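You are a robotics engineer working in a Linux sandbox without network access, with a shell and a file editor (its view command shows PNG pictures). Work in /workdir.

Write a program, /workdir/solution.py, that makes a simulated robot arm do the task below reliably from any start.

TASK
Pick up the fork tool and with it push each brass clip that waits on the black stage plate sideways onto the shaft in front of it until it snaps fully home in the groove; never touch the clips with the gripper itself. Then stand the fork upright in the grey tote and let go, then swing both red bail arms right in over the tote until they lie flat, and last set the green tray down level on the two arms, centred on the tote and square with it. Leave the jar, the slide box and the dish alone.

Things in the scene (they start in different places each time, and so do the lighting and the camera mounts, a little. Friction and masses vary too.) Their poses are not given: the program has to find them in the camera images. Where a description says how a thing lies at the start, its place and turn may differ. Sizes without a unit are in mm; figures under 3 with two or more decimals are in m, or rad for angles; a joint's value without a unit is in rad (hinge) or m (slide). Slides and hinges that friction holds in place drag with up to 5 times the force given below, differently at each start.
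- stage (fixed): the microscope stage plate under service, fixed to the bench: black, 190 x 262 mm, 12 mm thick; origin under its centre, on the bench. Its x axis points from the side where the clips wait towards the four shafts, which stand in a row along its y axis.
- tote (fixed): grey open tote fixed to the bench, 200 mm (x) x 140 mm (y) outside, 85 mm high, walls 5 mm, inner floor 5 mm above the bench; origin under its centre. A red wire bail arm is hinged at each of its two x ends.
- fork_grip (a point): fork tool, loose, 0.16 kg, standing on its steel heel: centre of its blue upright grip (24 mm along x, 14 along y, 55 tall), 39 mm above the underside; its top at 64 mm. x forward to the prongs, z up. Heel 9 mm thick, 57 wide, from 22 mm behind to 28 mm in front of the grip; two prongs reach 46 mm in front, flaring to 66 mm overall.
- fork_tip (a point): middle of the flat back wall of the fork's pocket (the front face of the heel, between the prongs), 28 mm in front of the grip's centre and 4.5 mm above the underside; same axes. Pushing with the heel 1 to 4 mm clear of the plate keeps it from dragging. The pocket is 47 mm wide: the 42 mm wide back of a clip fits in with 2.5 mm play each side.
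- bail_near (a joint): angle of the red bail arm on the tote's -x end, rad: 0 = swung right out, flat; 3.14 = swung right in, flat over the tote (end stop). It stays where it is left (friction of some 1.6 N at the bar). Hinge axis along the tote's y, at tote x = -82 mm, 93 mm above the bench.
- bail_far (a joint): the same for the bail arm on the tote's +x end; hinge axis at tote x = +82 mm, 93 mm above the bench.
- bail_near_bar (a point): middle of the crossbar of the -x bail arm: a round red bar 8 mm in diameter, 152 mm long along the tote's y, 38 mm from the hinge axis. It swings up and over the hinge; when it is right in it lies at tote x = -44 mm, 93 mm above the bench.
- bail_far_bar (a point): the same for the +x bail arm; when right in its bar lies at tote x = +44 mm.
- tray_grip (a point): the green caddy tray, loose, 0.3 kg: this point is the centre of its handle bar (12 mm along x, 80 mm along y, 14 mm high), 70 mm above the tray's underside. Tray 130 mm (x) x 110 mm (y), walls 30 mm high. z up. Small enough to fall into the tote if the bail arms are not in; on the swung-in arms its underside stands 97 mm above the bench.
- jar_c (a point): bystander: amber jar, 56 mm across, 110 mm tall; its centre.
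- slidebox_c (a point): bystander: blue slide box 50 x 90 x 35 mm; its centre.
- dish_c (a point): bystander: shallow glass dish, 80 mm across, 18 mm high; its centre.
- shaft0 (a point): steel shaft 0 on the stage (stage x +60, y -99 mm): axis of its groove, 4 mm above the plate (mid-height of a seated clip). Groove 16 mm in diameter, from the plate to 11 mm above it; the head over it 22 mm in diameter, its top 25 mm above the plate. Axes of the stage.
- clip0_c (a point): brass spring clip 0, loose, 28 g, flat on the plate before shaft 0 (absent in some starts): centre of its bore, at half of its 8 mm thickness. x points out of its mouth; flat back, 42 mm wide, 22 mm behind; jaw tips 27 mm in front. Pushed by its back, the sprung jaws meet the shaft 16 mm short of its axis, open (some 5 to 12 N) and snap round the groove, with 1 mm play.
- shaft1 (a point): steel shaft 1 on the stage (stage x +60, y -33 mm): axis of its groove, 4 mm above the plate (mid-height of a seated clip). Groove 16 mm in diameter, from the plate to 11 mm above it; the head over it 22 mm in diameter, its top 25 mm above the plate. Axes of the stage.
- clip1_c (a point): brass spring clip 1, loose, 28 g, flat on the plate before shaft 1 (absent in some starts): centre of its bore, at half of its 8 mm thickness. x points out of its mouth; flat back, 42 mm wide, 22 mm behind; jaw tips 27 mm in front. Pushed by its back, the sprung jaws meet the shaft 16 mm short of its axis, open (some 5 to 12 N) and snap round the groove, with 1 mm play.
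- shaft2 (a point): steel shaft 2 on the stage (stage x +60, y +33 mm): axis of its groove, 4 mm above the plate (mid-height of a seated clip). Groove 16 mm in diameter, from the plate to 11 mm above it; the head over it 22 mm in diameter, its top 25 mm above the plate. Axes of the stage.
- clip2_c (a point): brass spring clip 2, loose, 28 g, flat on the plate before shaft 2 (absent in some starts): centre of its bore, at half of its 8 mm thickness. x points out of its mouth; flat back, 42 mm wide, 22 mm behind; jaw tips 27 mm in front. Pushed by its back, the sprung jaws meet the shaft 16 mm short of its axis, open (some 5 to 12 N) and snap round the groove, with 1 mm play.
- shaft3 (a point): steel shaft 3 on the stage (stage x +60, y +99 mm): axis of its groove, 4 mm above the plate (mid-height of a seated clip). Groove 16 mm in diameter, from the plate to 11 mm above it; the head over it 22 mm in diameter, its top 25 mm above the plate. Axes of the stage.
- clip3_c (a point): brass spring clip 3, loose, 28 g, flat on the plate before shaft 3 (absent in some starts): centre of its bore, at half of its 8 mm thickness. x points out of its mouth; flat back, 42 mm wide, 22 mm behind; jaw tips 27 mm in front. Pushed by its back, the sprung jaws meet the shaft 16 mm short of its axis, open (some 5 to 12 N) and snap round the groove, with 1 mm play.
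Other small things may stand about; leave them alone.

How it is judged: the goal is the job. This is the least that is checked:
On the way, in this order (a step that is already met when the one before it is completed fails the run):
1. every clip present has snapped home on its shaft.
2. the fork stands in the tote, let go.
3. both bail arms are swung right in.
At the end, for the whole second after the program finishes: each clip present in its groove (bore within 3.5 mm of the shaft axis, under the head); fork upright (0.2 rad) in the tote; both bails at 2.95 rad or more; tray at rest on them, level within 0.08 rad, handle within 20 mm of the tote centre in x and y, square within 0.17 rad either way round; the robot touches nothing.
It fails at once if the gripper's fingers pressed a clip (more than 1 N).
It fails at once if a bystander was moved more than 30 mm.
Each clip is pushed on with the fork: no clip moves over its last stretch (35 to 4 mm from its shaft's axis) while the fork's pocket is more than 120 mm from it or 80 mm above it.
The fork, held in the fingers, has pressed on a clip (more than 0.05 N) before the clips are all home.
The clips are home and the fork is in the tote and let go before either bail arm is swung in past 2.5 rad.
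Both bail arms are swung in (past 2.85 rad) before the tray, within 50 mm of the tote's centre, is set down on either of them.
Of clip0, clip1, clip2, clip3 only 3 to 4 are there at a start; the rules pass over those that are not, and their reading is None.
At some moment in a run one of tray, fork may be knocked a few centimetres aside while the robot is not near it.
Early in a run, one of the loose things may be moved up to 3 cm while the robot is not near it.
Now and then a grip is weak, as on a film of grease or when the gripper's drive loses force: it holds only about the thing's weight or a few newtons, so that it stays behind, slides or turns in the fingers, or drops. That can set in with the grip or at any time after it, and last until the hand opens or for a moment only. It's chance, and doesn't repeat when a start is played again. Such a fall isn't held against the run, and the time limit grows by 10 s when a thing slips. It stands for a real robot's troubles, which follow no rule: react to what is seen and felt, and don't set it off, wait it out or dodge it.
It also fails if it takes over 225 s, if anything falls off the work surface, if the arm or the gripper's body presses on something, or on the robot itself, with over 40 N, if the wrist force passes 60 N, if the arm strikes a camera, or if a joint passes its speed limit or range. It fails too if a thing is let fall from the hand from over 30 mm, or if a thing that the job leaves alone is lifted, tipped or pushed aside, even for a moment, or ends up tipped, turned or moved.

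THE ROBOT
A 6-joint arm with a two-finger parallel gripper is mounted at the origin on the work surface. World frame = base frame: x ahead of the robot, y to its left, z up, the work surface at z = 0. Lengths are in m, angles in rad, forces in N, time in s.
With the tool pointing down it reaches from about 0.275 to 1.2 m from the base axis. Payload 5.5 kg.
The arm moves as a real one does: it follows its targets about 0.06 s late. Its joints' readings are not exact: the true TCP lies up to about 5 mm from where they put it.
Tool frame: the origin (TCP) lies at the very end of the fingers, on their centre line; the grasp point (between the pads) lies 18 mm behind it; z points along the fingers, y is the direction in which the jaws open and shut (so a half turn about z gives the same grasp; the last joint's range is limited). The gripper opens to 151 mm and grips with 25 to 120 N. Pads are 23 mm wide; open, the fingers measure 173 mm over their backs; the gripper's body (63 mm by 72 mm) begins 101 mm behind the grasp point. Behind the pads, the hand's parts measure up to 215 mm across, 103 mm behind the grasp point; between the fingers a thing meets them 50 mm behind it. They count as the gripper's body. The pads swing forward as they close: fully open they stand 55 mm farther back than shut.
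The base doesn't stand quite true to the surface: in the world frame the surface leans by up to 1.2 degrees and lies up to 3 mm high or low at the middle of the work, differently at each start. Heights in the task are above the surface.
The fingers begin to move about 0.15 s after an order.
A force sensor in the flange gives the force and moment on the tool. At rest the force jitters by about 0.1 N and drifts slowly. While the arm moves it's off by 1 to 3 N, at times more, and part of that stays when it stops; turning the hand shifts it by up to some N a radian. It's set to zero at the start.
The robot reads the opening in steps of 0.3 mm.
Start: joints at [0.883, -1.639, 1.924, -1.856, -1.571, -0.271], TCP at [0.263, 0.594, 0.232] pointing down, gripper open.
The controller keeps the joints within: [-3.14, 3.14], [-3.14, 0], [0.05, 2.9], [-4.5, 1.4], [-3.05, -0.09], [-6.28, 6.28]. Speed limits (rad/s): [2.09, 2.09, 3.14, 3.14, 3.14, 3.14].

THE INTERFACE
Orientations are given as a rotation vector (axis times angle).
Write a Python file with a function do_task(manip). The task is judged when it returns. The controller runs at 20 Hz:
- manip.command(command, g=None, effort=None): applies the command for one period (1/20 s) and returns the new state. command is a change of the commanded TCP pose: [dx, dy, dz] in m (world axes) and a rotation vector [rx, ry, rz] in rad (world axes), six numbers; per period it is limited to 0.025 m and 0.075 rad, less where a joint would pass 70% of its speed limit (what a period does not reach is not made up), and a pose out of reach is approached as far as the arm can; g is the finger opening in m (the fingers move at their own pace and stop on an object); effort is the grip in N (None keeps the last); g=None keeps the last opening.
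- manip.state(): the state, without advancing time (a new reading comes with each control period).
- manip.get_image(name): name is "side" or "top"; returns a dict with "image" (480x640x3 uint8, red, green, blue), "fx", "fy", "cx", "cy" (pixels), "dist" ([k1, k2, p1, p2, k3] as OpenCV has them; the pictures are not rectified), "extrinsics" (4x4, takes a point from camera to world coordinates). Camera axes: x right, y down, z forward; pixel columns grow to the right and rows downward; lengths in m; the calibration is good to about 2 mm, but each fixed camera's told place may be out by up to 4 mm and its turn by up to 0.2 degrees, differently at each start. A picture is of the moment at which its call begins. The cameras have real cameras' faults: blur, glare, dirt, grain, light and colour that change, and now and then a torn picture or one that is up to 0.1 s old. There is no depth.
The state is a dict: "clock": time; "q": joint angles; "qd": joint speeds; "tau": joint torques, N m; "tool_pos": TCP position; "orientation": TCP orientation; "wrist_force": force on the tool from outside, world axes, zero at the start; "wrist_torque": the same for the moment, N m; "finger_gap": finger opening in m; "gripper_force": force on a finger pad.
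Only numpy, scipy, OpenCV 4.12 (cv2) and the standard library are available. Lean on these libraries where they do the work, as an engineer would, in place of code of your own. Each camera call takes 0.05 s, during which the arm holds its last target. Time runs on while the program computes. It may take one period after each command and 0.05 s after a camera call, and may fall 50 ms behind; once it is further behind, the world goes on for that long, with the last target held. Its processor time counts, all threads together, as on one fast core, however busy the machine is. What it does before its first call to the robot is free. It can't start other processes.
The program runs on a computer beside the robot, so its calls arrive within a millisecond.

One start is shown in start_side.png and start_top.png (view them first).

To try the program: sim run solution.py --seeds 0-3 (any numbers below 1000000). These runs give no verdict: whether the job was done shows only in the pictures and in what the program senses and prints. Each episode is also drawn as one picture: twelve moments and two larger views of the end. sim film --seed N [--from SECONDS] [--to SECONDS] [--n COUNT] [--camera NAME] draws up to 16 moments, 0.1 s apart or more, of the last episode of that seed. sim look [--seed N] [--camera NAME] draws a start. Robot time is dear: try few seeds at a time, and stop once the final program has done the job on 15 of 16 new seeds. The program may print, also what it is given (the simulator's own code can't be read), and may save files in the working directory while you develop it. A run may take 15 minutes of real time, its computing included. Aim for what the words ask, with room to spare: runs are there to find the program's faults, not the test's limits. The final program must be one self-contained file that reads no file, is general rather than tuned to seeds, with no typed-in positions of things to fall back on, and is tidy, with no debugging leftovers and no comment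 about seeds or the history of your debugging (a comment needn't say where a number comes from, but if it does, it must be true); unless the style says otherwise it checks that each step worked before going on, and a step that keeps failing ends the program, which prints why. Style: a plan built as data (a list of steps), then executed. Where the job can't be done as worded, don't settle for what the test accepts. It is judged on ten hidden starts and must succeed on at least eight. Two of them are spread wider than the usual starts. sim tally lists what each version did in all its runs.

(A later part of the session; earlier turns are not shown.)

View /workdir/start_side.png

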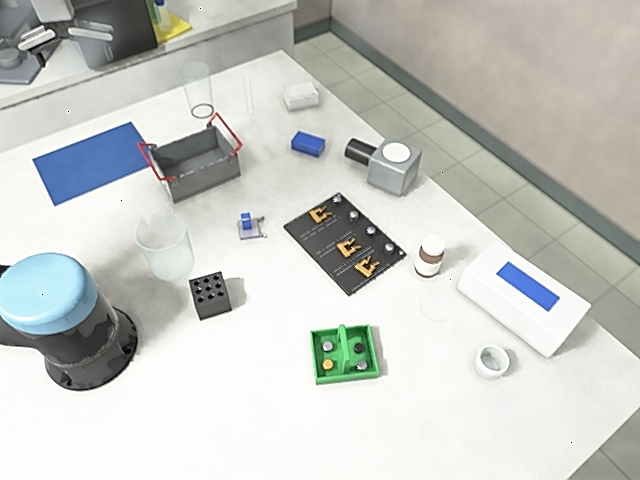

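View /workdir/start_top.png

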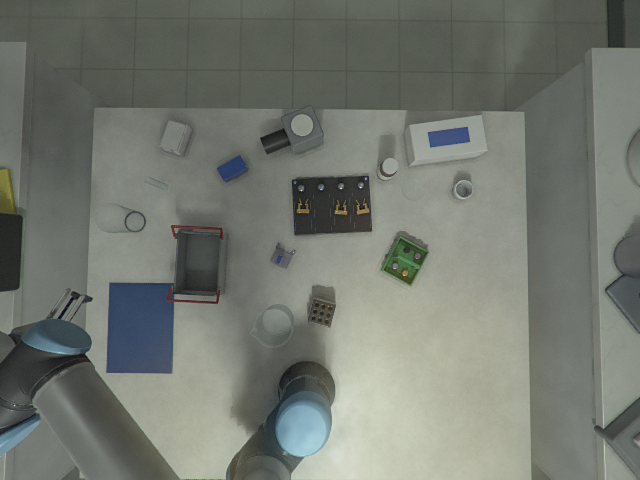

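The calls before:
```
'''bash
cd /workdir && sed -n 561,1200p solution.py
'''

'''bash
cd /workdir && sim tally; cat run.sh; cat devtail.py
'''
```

```text
    def lean_to_reach(self, points, yaw):
        """The least lean towards yaw that reaches all points within the base's limit, or inf."""
        leans = np.radians(np.arange(0, 73))
        wrists = np.reshape(points, (-1, 1, 3)) + WRIST * hand_axis(yaw, leans)
        allowed = np.all(base_angle(wrists) > self.base_limit + 0.01, 0)
        allowed[1:] &= np.all(np.linalg.norm(wrists[:, 1:, :2], axis=-1) > 0.33, 0)
        return leans[np.argmax(allowed)] if allowed.any() else np.inf

    def tick(self, shift=(0.0, 0.0, 0.0), spin=0.0, tilt=0.0, gap=None, effort=None):
        old, new = (self.yaw, self.lean), (self.yaw + spin, self.lean + tilt)
        command = np.r_[shift - TIP * (hand_axis(*new) - hand_axis(*old)),
                        (attitude(*new) * attitude(*old).inv()).as_rotvec()]
        self.state = self.manip.command(command, gap, effort)
        self.pos, (self.yaw, self.lean) = self.pos + shift, new
        self.forces.append(self.state["wrist_force"])
        if self.holding and self.gap < 2 * MM:
            lost, self.holding = self.holding, None
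            raise Slip(f"the {lost} has left the fingers")

    def wait(self, periods):
        for _ in range(periods):
            self.tick()

    def tare(self):
        self.wait(3)
        self.zero = np.mean(self.forces, 0)

    def settle(self):
        """Come to rest, and make up any part of the commands that the controller left out."""
        self.wait(4)
        wanted = attitude(self.yaw, self.lean) * Rotation.from_rotvec([np.pi, 0, 0])
        error = np.r_[self.pos + wanted.apply(TIP * UP) - self.state["tool_pos"],
                      (wanted * Rotation.from_rotvec(self.state["orientation"]).inv()).as_rotvec()]
        if np.linalg.norm(error[:3]) > 3 * MM or np.linalg.norm(error[3:]) > 0.02:
            for _ in range(15):
                self.manip.command(error / 15)
            self.wait(4)

    def stop(self, back=(0.0, 0.0, 0.0)):
        """Drop the part of the command that the arm has not yet followed, and back off."""
        self.tick(np.clip(self.actual + back - self.pos, -0.014, 0.014))

    def route(self, target, yaw, lean, shares):
        """Points, yaws, leans and wrist centres along a move.

        The wrist goes straight, so a move keeps the base's limit if both its ends do.
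        """
        yaws, leans = self.yaw + shares * (yaw - self.yaw), self.lean + shares * (lean - self.lean)
        hands = WRIST * hand_axis(yaws, leans)
        first, last = self.pos + hands[0], target + hands[-1]
        wrists = first + shares[:, None] * (last - first)
        radius = np.linalg.norm(wrists[:, :2], axis=1)
        wanted = np.minimum(radius[0] + shares * (radius[-1] - radius[0]), BASE_BERTH)
        wrists[:, :2] *= np.maximum(wanted / radius, 1.0)[:, None]
        points = wrists - hands
        points[:, 2] = self.pos[2] + shares * (target[2] - self.pos[2])
        return points, yaws, leans, wrists

    def move(self, target, yaw=None, lean=None, speed=0.38, limit=20.0):
        """Move with smooth ends; stops if the hand meets more than limit."""
        yaw = self.yaw if yaw is None else self.yaw + wrap(yaw - self.yaw)
        lean = self.lean if lean is None else lean
        points, yaws, leans, wrists = self.route(target, yaw, lean, np.linspace(0, 1, 21))
        base = base_angle(wrists)
        if base[-1] < min(self.base_limit, base[0]) - 0.01:
            raise Fault("the shoulder would sweep the glass")
        joints = np.unwrap(attitude(yaws - base, leans).as_euler("YXZ"), axis=0)

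        def extent(values):
            return 20 * np.linalg.norm(np.diff(values, axis=0).reshape(20, -1), axis=1).max()

        length, rotation = extent(points), extent(np.c_[yaws, leans])
        seconds = max(np.sqrt(5 * length), np.sqrt(0.8 * rotation), np.pi / 2 * max(
            length / speed, extent(wrists) / 0.42, extent(base) / 1.3, extent(joints) / 1.7, rotation / 1.4))
        shares = (1 - np.cos(np.linspace(0, np.pi, 3 + int(seconds / PERIOD)))) / 2
        heading = (target - self.pos) / max(np.linalg.norm(target - self.pos), 1e-9)
        for step in zip(*(np.diff(v, axis=0) for v in self.route(target, yaw, lean, shares)[:3])):
            self.tick(*step)
            if -self.load @ heading > limit + 8.0 * rotation:  # turning shifts the reading
                self.stop(-2 * MM * heading)
                raise Fault("the hand met something on its way")
        if length > 0.02 or rotation > 0.1:
            self.zero = np.mean(self.forces, 0)

    def rise(self, z, speed=0.3):
        if z > self.pos[2]:
            self.move(np.r_[self.pos[:2], z], speed=speed)

    def touch(self, direction, distance, speed):
        """Creep until something is felt; the grasp point there, or None."""
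        self.tare()
        for _ in range(int(np.ceil(distance / (speed * PERIOD)))):
            self.tick(direction * speed * PERIOD)
            if -self.load @ direction > 4.0:
                spot = self.actual
                self.stop(-0.4 * MM * direction)
                return spot
        return None

    def set_down(self, lowest):
        """Lower the held thing until two touches agree that it stands; the height there, or None."""
        while self.touch(DOWN, self.pos[2] - lowest, 14 * MM) is not None:
            self.tick(0.6 * MM * UP)
            spot = self.touch(DOWN, 3 * MM, 6 * MM)
            if spot is not None:
                return spot[2]
        return None

    def fingers(self, gap, effort=None):
        """Order an opening and wait until the fingers stand still."""
        gaps = []
        while len(gaps) < 6 or (np.ptp(gaps[-3:]) > 0.4 * MM and len(gaps) < 40):
            self.tick(gap=gap, effort=effort)
            gaps.append(self.gap)

    def release(self, gap):
        self.holding = None
        self.fingers(max(gap, self.gap))

    def confirm_grip(self, name, width):
        """Check the opening of lightly closed fingers, whose pads give by a millimetre or two."""
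        if not -4 * MM < self.gap - width < 2.5 * MM:
            raise Slip(f"the fingers closed to {self.gap / MM:.1f} mm on the {name}")
        self.holding = name

    def expect_firm_grip(self):
        if self.state["gripper_force"] < 0.7 * self.effort:
            raise Slip(f"the grip is down to {self.state['gripper_force']:.0f} N")

    def grasp(self, name, width, effort):
        """Close gently and give way, so that the thing can slide and turn into line; then squeeze."""
        self.effort = effort
        for gap in np.r_[np.arange(self.gap - 4 * MM, width - 4 * MM, -2 * MM), np.zeros(5)]:
            give = beyond(self.load, 6.0) * (0.04 * MM, 0.04 * MM, 0.03 * MM)
            self.tick(np.clip(give, -MM, MM), gap=gap, effort=LIGHT_GRIP)
        self.confirm_grip(name, width)
        self.fingers(0.0, effort)
        self.expect_firm_grip()


# ---------------------------------------------------------------- the job

TRAVEL_Z = 0.21                            # of the grasp point, clear of all the hand passes over
GRIP_LENGTH, GRIP_WIDTH, BAR_WIDTH, HANDLE_WIDTH = np.array([24, 14, 8, 12]) * MM
FORK_HOLD, TRAY_HOLD = 38 * MM, 68 * MM    # the grasp point above the underside of what is held
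WALL_AHEAD, PRONGS_AHEAD = 28 * MM, 46 * MM
CLIP_BACK, HEAD_RADIUS = 22 * MM, 11 * MM
TOTE_FLOOR, TRAY_SEAT = 5 * MM, 97 * MM
HEEL_CLEARANCE = 2.3 * MM
PROBED_SHAFT = SHAFTS[2]                   # an inner one, away from things beside the stage
QUARTER = np.pi / 2


def in_mm(vector):
    return "(" + ", ".join(f"{v / MM:.1f}" for v in vector) + ") mm"


class Sighting(NamedTuple):
    pose: np.ndarray
    views: list


class Job:
    """What is known of the scene, and the steps; each returns a line on how it went.

    The fork is worked with the jaws along its x axis and the hand leaning, if at all, to its left.
    """

    def __init__(self, manip):
        self.manip, self.arm = manip, Arm(manip)
        self.start = self.arm.pos.copy()
        self.shifts = {"top": np.zeros(3), "side": np.zeros(3)}  # corrections of the cameras' places
        self.stage = self.tote = None             # as seen
        self.felt_stage = self.felt_tote = None   # as the hand meets them
        self.fork = self.tray = None              # sightings; None when they are out of date
        self.doubted = np.full(2, np.inf)         # where a thing last seemed to have moved from
        self.clips, self.bails = {}, {}
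        self.bails_in = set()
        self.last_touch = None                    # the fork's last touch of the plate
        self.fork_fetched = self.fork_stowed = False
        self.glass_top = 0.0

    # ---- looking

    def look(self):
        """The views from the top and from the side."""
        self.arm.settle()
        shots = [[self.manip.get_image(name) for name in self.shifts] for _ in range(5)]
        capsules = arm_capsules(self.arm.state)
        return [View(series, shift, capsules) for series, shift in zip(zip(*shots), self.shifts.values())]

    def stand_back(self, share):
        """Withdraw to some share of the way from the tote to the start, and look."""
        above_tote = np.r_[self.tote[:2], TRAVEL_Z]
        self.arm.rise(TRAVEL_Z)
        self.arm.move(above_tote + share * (self.start - above_tote), lean=0.0)
        return self.look()

    def confirm_place(self, name, sighting, cue, shape):
        """A last look from close by, in case the thing was knocked while the hand was away."""
        seen_twice = np.linalg.norm(sighting.pose[:2] - self.doubted) < 3 * MM
        views = self.look()
        if not (seen_twice or has_stayed(sighting.views, views, cue, shape, sighting.pose)):
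            self.doubted = sighting.pose[:2]
            raise Fault(f"the {name} is no longer where it was seen")

    def survey(self):
        self.shifts = {name: np.zeros(3) for name in self.shifts}
        views = self.look()
        poses, quality = find_stage(views)
        if quality < 0.15 or np.linalg.norm(poses[0, :2] - poses[1, :2]) > 0.03:
            raise Fault("the cameras do not agree on the stage")
        # Each camera is moved so that both see the stage in the same place.
        self.stage = np.average(poses, 0, weights=(0.7, 0.3))
        for name, view, pose in zip(self.shifts, views, poses):
            self.shifts[name] += (self.stage - pose)[:3]
            view.eye = view.eye + (self.stage - pose)[:3]
        self.clips = find_clips(views, self.stage)
        if len(self.clips) < 3:
            raise Fault(f"only {len(self.clips)} clips are seen")
        self.tote, self.bails, quality = find_tote(views)
        if quality < 0.45:
            raise Fault("the tote is not seen")
        self.felt_stage, self.felt_tote = self.stage + (0, 0, FORK_HOLD, 0), self.tote.copy()
        self.fork = Sighting(find_fork(views), views)
        glass = find_glass(views)
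        if glass is not None:
            self.arm.base_limit = base_limit(*glass, self.arm.state["q"][0])
            self.glass_top = glass[0][2]
        return (f"clips {sorted(self.clips)}, bails at {self.bails[-1]:.2f} and {self.bails[1]:.2f} rad, "
                f"the base may turn to {self.arm.base_limit:.2f} rad")

    def update_clips(self, views):
        seen = find_clips(views, self.stage, self.clips)
        self.clips.update(seen)
        return seen

    def waiting_clips(self):
        return [lane for lane, clip in self.clips.items()
                if np.linalg.norm(clip[:2] - SHAFTS[lane, :2]) > 7 * MM]

    def in_tote(self, fork):
        return fork is not None and np.all(np.abs(local(self.tote, fork[:3])[:2]) < (85 * MM, 55 * MM))

    def fork_seen_in_tote(self, views):
        """Only the top camera sees the tote's floor."""
        return self.in_tote(find_fork(views[:1], near=self.tote + (0, 0, TOTE_FLOOR, 0)))

    # ---- taking the fork

    def locate_fork(self):
        if self.fork_stowed:
            return None
        if self.fork is None:
            self.let_go_of_fork()
            views = self.stand_back(0.7)
            self.update_clips(views)
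            pose = find_fork(views)
            elsewhere = pose is not None and not self.in_tote(pose)
            if not (self.waiting_clips() or elsewhere) and self.fork_seen_in_tote(views):
                self.fork_stowed = True
                return "it already stands in the tote"
            self.fork = Sighting(pose, views)
        if self.fork.pose is None:
            self.fork = None
            raise Fault("the fork is not seen standing anywhere")
        return f"at {in_mm(self.fork.pose[:2])}, turned {self.fork.pose[3]:.2f} rad"

    def fork_grip(self):
        """Where the sighted fork is to be held."""
        x, y, _, _ = self.fork.pose
        on_plate = np.all(np.abs(local(self.stage, (x, y, 0))[:2]) < STAGE[0].max(0)[:2])
        return np.array([x, y, FORK_HOLD + PLATE_TOP * on_plate])

    def working_lean(self):
        """The lean for the waiting clips, or None if the fork cannot be taken so where it stands."""
        rear = [place(self.stage, (self.behind_clips() - 15 * MM, self.clips[lane][1] - 15 * MM, 0))
                for lane in self.waiting_clips()]
        for_clips = self.arm.lean_to_reach(rear + [self.stage[:3]], self.stage[3] + QUARTER)
        if for_clips > 0.8:
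            raise Fault("the clips are out of reach unless the shoulder sweeps the glass")
        grip, yaw = self.fork_grip(), self.fork.pose[3] + QUARTER
        lean = max(for_clips, self.arm.lean_to_reach(grip, yaw))
        if lean > max(for_clips, 0.3) or base_angle(grip + WRIST * hand_axis(yaw, lean)) < self.arm.base_limit:
            return None
        return None if self.cramped(yaw, lean) > 0 and not self.fork_fetched else lean

    def cramped(self, yaw, lean):
        """By how much the open hand at the fork would come too near the tote and its bails."""
        hand = attitude(yaw, lean).apply([(x, y, z) for x in (-0.031, 0.031) for z in (0.03, 0.06, 0.09)
                                          for y in np.linspace(-0.06, 0.06, 5)])
        outside = np.abs(local(self.tote, self.fork_grip() + hand)[:, :2]) - (0.124, 0.08)
        return max(0.0, 10 * MM - outside.max(1).min())

    def take_fork(self, quarters, lean):
        """Grasp the sighted fork across its width (quarters = 0) or length (1), and lift it."""
        arm, grip, sighting = self.arm, self.fork_grip(), self.fork
        self.fork = None
        width = (GRIP_WIDTH, GRIP_LENGTH)[quarters]
        arm.tick(gap=width + 25 * MM)
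        arm.move(np.r_[grip[:2], TRAVEL_Z], sighting.pose[3] + quarters * QUARTER, lean)
        arm.move(grip + 0.12 * UP)
        self.confirm_place("fork", sighting, "blue", GRIP)
        arm.move(grip + 60 * MM * UP)
        arm.move(grip, speed=0.08, limit=10.0)
        self.felt_stage = self.stage + (0, 0, FORK_HOLD, 0)
        arm.grasp("fork", width, 120)
        arm.rise(arm.pos[2] + 52 * MM, speed=0.12)
        arm.wait(3)
        arm.expect_firm_grip()
< truncated lines 311-327 >
...)]
        spot = next((spot for spot in spots if arm.lean_to_reach(spot, yaw) <= lean), spots[-1])
        self.take_fork(quarters, lean)
        arm.move(np.r_[spot[:2], arm.pos[2]], yaw, speed=0.2)
        self.let_go_of_fork()
        self.fork_fetched = True
        return f"moved to {in_mm(spot[:2])}, leaning {lean:.2f} rad"

    def pick_fork(self):
        if self.fork_stowed:
            return None
        lean = self.working_lean()
        if lean is None:
            raise Fault("the fork cannot be taken where it stands")
        self.take_fork(1, lean)
        return f"held, leaning {lean:.2f} rad"

    def let_go_of_fork(self):
        """If the fingers still have the fork, stand it down, well onto the plate if it is there."""
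        arm = self.arm
        if arm.holding:
            arm.holding = None
            x, y, z = local(self.felt_stage, arm.pos)
            on_plate = x > -0.125 and abs(y) < 0.12
            if on_plate:
                arm.move(place(self.felt_stage, (np.clip(x, -78 * MM, -50 * MM), y, z)), speed=0.05)
            arm.set_down(FORK_HOLD + PLATE_TOP * on_plate - 6 * MM)
        arm.release(GRIP_LENGTH + 22 * MM)

    # ---- the clips

    def fork_to(self, x=None, y=None, z=None, **options):
        """Move the fork's grip in the stage's frame; z is the height of its underside."""
        here = local(self.felt_stage, self.arm.pos)
        target = [old if new is None else new for old, new in zip(here, (x, y, z))]
        self.arm.move(place(self.felt_stage, target), self.stage[3] + QUARTER, **options)

    def fork_touch(self, direction, distance, speed, what):
        self.arm.expect_firm_grip()
        spot = self.arm.touch(turn(self.stage[3]) @ direction, distance, speed)
        if spot is None:
            raise Slip(f"the fork did not feel {what}")
        return local(self.felt_stage, spot)

    def touch_plate(self):
        """Feel the plate under the fork and hover just clear of it."""
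        here = local(self.felt_stage, self.arm.pos)
        if self.last_touch is None:
            expected, tolerance, speed = PLATE_TOP, 9 * MM, 13 * MM
        else:
            expected, speed = self.last_touch[2], 7 * MM
            tolerance = 2 * MM + 0.025 * np.linalg.norm(here[:2] - self.last_touch[:2])
        self.last_touch = self.fork_touch(DOWN, here[2] - expected + tolerance, speed, "the plate")
        if self.last_touch[2] > expected + tolerance:
            raise Slip("the fork met the plate too soon")
        self.hover(HEEL_CLEARANCE)

    def hover(self, clearance):
        self.fork_to(z=self.last_touch[2] + clearance, speed=0.03, limit=10.0)

    def behind_clips(self):
        """Stage x of the fork's grip at which the prongs pass behind every waiting clip."""
        backs = [place(self.clips[lane], CLIP[0])[:, 0].min() for lane in self.waiting_clips()]
        return min(backs + [-15 * MM]) - PRONGS_AHEAD - 6 * MM

    def feel_stage(self):
        """Find the plate's height and then, with the pocket around a shaft's head, its place."""
        if not self.waiting_clips():
            return None
        shaft, self.last_touch = PROBED_SHAFT, None
        self.arm.rise(self.felt_stage[2] + PLATE_TOP + 36 * MM, speed=0.1)
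        self.fork_to(self.behind_clips() - 6 * MM, shaft[1], speed=0.25)
        self.update_clips(self.look())
        self.fork_to(self.behind_clips() - 6 * MM, z=PLATE_TOP + 40 * MM, speed=0.15)
        self.touch_plate()

        self.hover(14.5 * MM)  # over the clips, level with the heads
        against_head = shaft[0] - HEAD_RADIUS - WALL_AHEAD
        self.fork_to(against_head - 12 * MM, speed=0.12, limit=10.0)
        x = self.fork_touch((1, 0, 0), 25 * MM, 10 * MM, "the shaft")[0]
        self.fork_to(x - 1.5 * MM)
        left = self.fork_touch((0, 1, 0), 28 * MM, 12 * MM, "the shaft with its right prong")[1]
        self.fork_to(y=left - 21 * MM, speed=0.08)
        right = self.fork_touch((0, -1, 0), 13 * MM, 12 * MM, "the shaft with its left prong")[1]
        error = np.array([x - against_head, (left + right) / 2 - shaft[1], 0.0])
        self.felt_stage[:3] += turn(self.stage[3]) @ error
        self.fork_to(y=shaft[1], speed=0.1)
        self.fork_to(self.behind_clips(), speed=0.2)
        error[2] = self.last_touch[2] - PLATE_TOP
        return f"felt {in_mm(error)} from where it was seen"

    def seat_clip(self, lane):
        if lane not in self.waiting_clips():
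            return None
        shaft = SHAFTS[lane]
        self.fork_to(self.behind_clips(), speed=0.15)
        self.hover(6 * MM)
        back = place(self.clips[lane], (-CLIP_BACK, 0, 0))
        # The flared prongs allow a path nearer the lane's middle, clear of the next clip.
        self.fork_to(y=back[1] + np.clip(shaft[1] - back[1], -3 * MM, 3 * MM), speed=0.15, limit=10.0)
        self.touch_plate()

        # Gather the clip in the pocket and line it up while its jaws are short of the shaft.
        home = shaft[0] - CLIP_BACK - WALL_AHEAD
        lined_up = home - 30 * MM
        self.fork_to(min(back[0] - WALL_AHEAD + 3 * MM, lined_up), speed=0.05, limit=10.0)
        self.fork_to(lined_up, shaft[1], speed=0.04, limit=10.0)
        self.touch_plate()

        short = self.press_home(home)
        self.fork_to(home - 30 * MM, speed=0.08)
        self.fork_to(self.behind_clips(), z=self.last_touch[2] + 6 * MM, speed=0.15)
        if lane not in self.update_clips(self.look()) and short < 3 * MM:
            self.clips[lane] = np.r_[shaft, 0.0]  # hidden from here; seen later from over the tote
        if lane in self.waiting_clips():
            raise (Slip if short < 3 * MM else Fault)("the clip is not home")
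        return (f"stop felt {-short / MM:+.1f} mm from where it should be, "
                f"clip seen {in_mm(self.clips[lane][:2] - shaft[:2])} from the shaft")

    def press_home(self, home):
        """Push to the stop, giving way sideways and upwards; how far short of home it ended."""
        arm, axes = self.arm, turn(self.stage[3])
        arm.tare()
        while True:
            short = home - local(self.felt_stage, arm.actual)[0]
            load = arm.load @ axes
            if -load[0] > (10.0 if short < 2 * MM else 26.0):
                arm.stop()
                return short
            if short < -5 * MM:
                raise Slip("the fork gave way in the fingers")
            give = np.clip(beyond(load, 2.5) * (0, 0.04 * MM, 0.01 * MM), (0, -0.4 * MM, 0), 0.4 * MM)
            forward = (15 if short > 3 * MM else 7) * MM * PERIOD
            arm.tick(axes @ (give + (forward, 0, 0)))

    def carry_fork_to_tote(self):
        """With the fork over the tote both cameras see the whole stage."""
        if self.fork_stowed:
            return None
        arm = self.arm
        aside = -20 * MM * np.tan(arm.lean)  # leaves a leaning hand more room at the rim
        arm.rise(0.19, speed=0.2)
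        arm.move(np.r_[place(self.tote, (0, aside, 0))[:2], 0.19], self.tote[3] + QUARTER, speed=0.3)
        seen = self.update_clips(self.look())
        if self.waiting_clips():
            raise Fault(f"clips {self.waiting_clips()} are not home")
        return f"clips {sorted(seen)} are seen home"

    def stand_fork(self):
        if self.fork_stowed:
            return None
        arm = self.arm
        standing = np.r_[arm.pos[:2], self.tote[2] + TOTE_FLOOR + FORK_HOLD]
        arm.move(standing + 42 * MM * UP, speed=0.15, limit=10.0)
        floor = arm.set_down(standing[2] - 8 * MM)
        arm.release(GRIP_LENGTH + 20 * MM)
        arm.rise(0.13, speed=0.15)
        felt = floor is not None and floor < standing[2] + 12 * MM
        seen = self.fork_seen_in_tote(self.stand_back(0.5))
        if not (felt or seen):
            raise Slip("the fork does not stand in the tote")
        self.fork_stowed = True
        return f"floor felt: {felt}, fork seen standing: {seen}"

    # ---- the bails

    def look_at_bails(self):
        views = self.stand_back(0.5)
        for end in self.bails:
            self.bails[end] = find_bail(views, self.tote, end)[0]
        return views

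    def swing_bail(self, end):
        if end in self.bails_in:
            return None
        arm = self.arm
        if self.bails[end] is None:
            arm.release(BAR_WIDTH + 14 * MM)
            self.look_at_bails()
        angle, self.bails[end] = self.bails[end], None
        self.grip_bar(end, angle)
        peak = self.follow_arc(end, angle)
        arm.release(BAR_WIDTH + 14 * MM)
        arm.rise(0.18)
        self.bails_in.add(end)
        return f"from {angle:.2f} rad to its stop, with at most {peak:.0f} N on the way"

    def grip_bar(self, end, angle):
        """Straddle the crossbar and close on it, letting it centre the hand."""
        arm, along = self.arm, turn(self.tote[3])[:, 0]
        bar = place(self.felt_tote, bar_centre(end, angle))
        arm.tick(gap=BAR_WIDTH + 22 * MM, effort=LIGHT_GRIP)
        arm.rise(0.18)
        arm.move(np.r_[bar[:2], 0.18], self.tote[3] + QUARTER)
        arm.move(bar + (TIP + 12 * MM) * UP, speed=0.15, limit=10.0)
        rim = arm.touch(DOWN, 30 * MM, 10 * MM)  # beside a low bar one finger meets the tote's rim
        if rim is not None:
            arm.move(rim + 2 * MM * UP)
        arm.tare()
        for gap in np.r_[np.arange(arm.gap, 0, -1.2 * MM), np.zeros(5)]:
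            push = beyond(arm.load @ along, 1.0)
            arm.tick(along * np.clip(0.05 * MM * push, -MM, MM), gap=gap)
        arm.confirm_grip("bail", BAR_WIDTH)
        if angle < 0.9:  # a bar this low cannot give way, so it shows where the tote is
            self.felt_tote[:3] += along * ((arm.pos - bar) @ along)

    def follow_arc(self, end, angle):
        """Take the gripped bar over the hinge and down to its stop; returns the largest load.

        While it is lifted the bar rolls towards the fingertips, so the hand rises by that much
        more. Over the top the fingers only cage the bar, and the hand takes it at a depth that
        keeps the fingertips off the fork at the end.
        """
        arm, axes = self.arm, turn(self.tote[3])
        peak = 0.0
        while angle < np.pi + 0.45:
            load = arm.load @ axes
            if angle > np.pi - 0.35 and load[2] > 22.0:
                arm.stop()
                return peak
            if np.linalg.norm(load) > 42.0:
                arm.stop()
                raise Fault("the bail binds")
            peak = max(peak, np.linalg.norm(load))
            step = (0.8 if angle < np.pi - 0.25 else 0.3) * PERIOD
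            lifting, caged, free = angle < 1.35, 1.2 < angle < 1.8, 1.45 < angle < 1.9
            depth = self.tote[2] + bar_centre(end, angle)[2] - (arm.pos[2] - TIP)
            lift = BAR_RADIUS * step * lifting + np.clip(depth - 11 * MM, -0.5 * MM, 0.5 * MM) * free
            spoke = np.array([end * np.cos(angle), 0.0, np.sin(angle)])
            give = beyond(load @ spoke, 2.0) * spoke * (0.04 * MM, 0, 0.015 * MM * lifting)
            arc = bar_centre(end, angle + step) - bar_centre(end, angle)
            arm.tick(axes @ (arc + give + lift * UP), gap=(BAR_WIDTH + 2 * MM) * caged)
            angle += step
        raise Slip("the bail's stop was not felt")

    def check_bails(self):
        views = self.look_at_bails()
        self.bails_in = {end for end in self.bails_in if self.bails[end] > 2.95}
        angles = f"seen at {self.bails[-1]:.2f} and {self.bails[1]:.2f} rad"
        if len(self.bails_in) < 2:
            raise Fault(f"the bails are {angles}")
        self.tray = Sighting(find_tray(views, [0.0]), views)
        return angles

    # ---- the tray

    def pick_tray(self):
        arm = self.arm
        if self.tray is None:
            if arm.holding:
                arm.holding = None
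                arm.set_down(TRAY_HOLD - 10 * MM)
            arm.release(HANDLE_WIDTH + 30 * MM)
            views = self.stand_back(0.7)
            self.tray = Sighting(find_tray(views, [0.0, self.tote[2] + TRAY_SEAT]), views)
        sighting, self.tray = self.tray, None
        if sighting.pose is None:
            raise Fault("the tray is not seen")
        handle = tilted(sighting.pose, TRAY_HOLD * UP)
        yaw, lean, twist = self.tray_grasp(handle, sighting.pose[3])
        beside = handle + (0, 0.02, 0.085)  # the side camera sees the tray past the fingers
        arm.tick(gap=HANDLE_WIDTH + 32 * MM + 75 * MM * abs(np.sin(twist)))
        arm.rise(beside[2])
        arm.move(np.r_[beside[:2], arm.pos[2]], yaw, lean)
        arm.move(beside)
        self.confirm_place("tray", sighting, "green", TRAY)
        arm.move(handle + 55 * MM * UP)
        arm.move(handle, speed=0.08, limit=10.0)
        arm.grasp("tray", HANDLE_WIDTH, 60)
        arm.rise(TRAY_HOLD + max(self.tote[2] + TRAY_SEAT + 45 * MM, self.glass_top + 20 * MM), speed=0.18)
        arm.expect_firm_grip()
        return f"taken at {in_mm(sighting.pose[:3])}, leaning {lean:.2f} rad, twisted {twist:.2f} rad"

    def tray_grasp(self, handle, tray_yaw):
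        """The hand's yaw and lean, and the twist by which the closing jaws will turn the tray.

        The hand leans along the handle; a twist points the lean more to where it is needed.
        """
        square = QUARTER + wrap(tray_yaw, np.pi)
        options = [(square + half + twist, self.arm.lean_to_reach(handle, square + half + twist), twist)
                   for half in (0, -np.pi) for twist in np.radians(np.arange(-45, 46, 3))]
        best = min(options, key=lambda option: option[1] ** 2 + (1.6 * option[2]) ** 2)
        if np.isinf(best[1]):
            raise Fault("the tray is out of reach unless the shoulder sweeps the glass")
        return best

    def set_tray_down(self):
        arm = self.arm
        seated = place(self.felt_tote, (0, 0, TRAY_SEAT + TRAY_HOLD))
        arm.move(np.r_[seated[:2], arm.pos[2]], self.tote[3] + QUARTER, speed=0.3)
        arm.move(seated + 40 * MM * UP, speed=0.08, limit=8.0)
        height = arm.set_down(seated[2] - 12 * MM)
        arm.release(HANDLE_WIDTH + 26 * MM)
        arm.rise(seated[2] + 65 * MM, speed=0.12)
        if height is None:
            return "the bails were not felt"
        return f"bails felt {(height - seated[2]) / MM:+.1f} mm from their height"

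    def check_tray(self):
        tray = find_tray(self.stand_back(1.0), [self.tote[2] + TRAY_SEAT])
        if tray is None:
            raise Fault("the tray is not seen on the tote")
        offset = local(self.tote, tray[:3]) - TRAY_SEAT * UP
        skew, tilt = wrap(tray[3] - self.tote[3], np.pi), np.hypot(*tray[4:])
        report = f"{in_mm(offset)} from its place, turned {skew:.2f} rad, tilted {tilt:.2f} rad"
        if np.abs(offset).max() > 12 * MM or abs(skew) > 0.1 or tilt > 0.08:
            raise Fault(f"the tray is {report}")
        return report


# ---------------------------------------------------------------- the plan

class Step(NamedTuple):
    name: str
```

```text
version 1, grab.py: 2 runs, on seeds 0-1; peak wrist force 0 N, highest fall 0 mm, largest shift of a thing to be left alone 0 mm
version 2, grab.py: 14 runs, on seeds 2-15; peak wrist force 0 N, highest fall 0 mm, largest shift of a thing to be left alone 0 mm
version 3, exp1.py: 1 runs, on seeds 12; peak wrist force 29 N, highest fall 0 mm, largest shift of a thing to be left alone 102 mm
version 4, dev.py: 1 runs, on seeds 3; peak wrist force 18 N, highest fall 0 mm, largest shift of a thing to be left alone 0 mm
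version 5, dev.py: 1 runs, on seeds 3; peak wrist force 55 N, highest fall 0 mm, largest shift of a thing to be left alone 18 mm
version 6, dev.py: 4 runs, on seeds 0-3; peak wrist force 35 N, highest fall 0 mm, largest shift of a thing to be left alone 63 mm
version 7, dev.py: 8 runs, on seeds 4-11; peak wrist force 37 N, highest fall 1 mm, largest shift of a thing to be left alone 103 mm
version 8, dev.py: 4 runs, on seeds 1-2,4,7; peak wrist force 38 N, highest fall 0 mm, largest shift of a thing to be left alone 0 mm
version 9, i1.py: 1 runs, on seeds 13; peak wrist force 72 N, highest fall 29 mm, largest shift of a thing to be left alone 0 mm
version 10, i3.py: 1 runs, on seeds 15; peak wrist force 34 N, highest fall 118 mm, largest shift of a thing to be left alone 0 mm
version 11, i2.py: 1 runs, on seeds 14; peak wrist force 31 N, highest fall 91 mm, largest shift of a thing to be left alone 0 mm
version 12, i1.py: 1 runs, on seeds 13; peak wrist force 49 N, highest fall 120 mm, largest shift of a thing to be left alone 0 mm
The program as it stands hasn't run.
#!/bin/bash
cat solution.py devtail.py > dev.py
sim run dev.py --seeds $1 > o_$1.txt
python3 - o_$1.txt <<'P'
import re,os,sys
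t=open(sys.argv[1]).read()
for b in re.split(r'(?m)^(?=seed \d+:)',t):
    m=re.match(r'seed (\d+):.*?saved (r_\d+\.pkl)',b,re.S)
    if m: os.rename('data/'+m[2],'data/run%s.pkl'%m[1])
print(t)
P

# ---- dev wrapper
import pickle as _pk, time as _tm, traceback as _tb
_inner = do_task
class _Spy:
    def __init__(s, m): s.m=m; s.log=[]; s.ims=[]
    def state(s): return s.m.state()
    def command(s, c, g=None, effort=None):
        st=s.m.command(c,g,effort); s.log.append(dict(st,cmd=np.array(c))); return st
    def get_image(s, n):
        im=s.m.get_image(n); s.ims.append((n,s.log[-1] if s.log else s.m.state(),im)); return im
def do_task(manip):
    _spy=_Spy(manip)
    try: _inner(_spy)
    except Exception: print(_tb.format_exc()[-900:])
    finally:
        n='r_%d.pkl'%_tm.time_ns(); print('saved',n)
        looks=[]
        for i in range(0,len(_spy.ims)-9,10):
            g=_spy.ims[i:i+10]; o=[]
            for k in (0,1):
                st=np.stack([x[2]['image'] for x in g[k::2]])
                im=((st.sum(0,dtype=np.float32)-st.max(0)-st.min(0))/3+.5).astype(np.uint8)
                o.append(dict(g[k][2],image=cv2.imencode('.png',im)[1]))
            looks.append((g[0][1],o))
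        _pk.dump((_spy.log,looks,[]),open('/workdir/data/'+n,'wb'))
```

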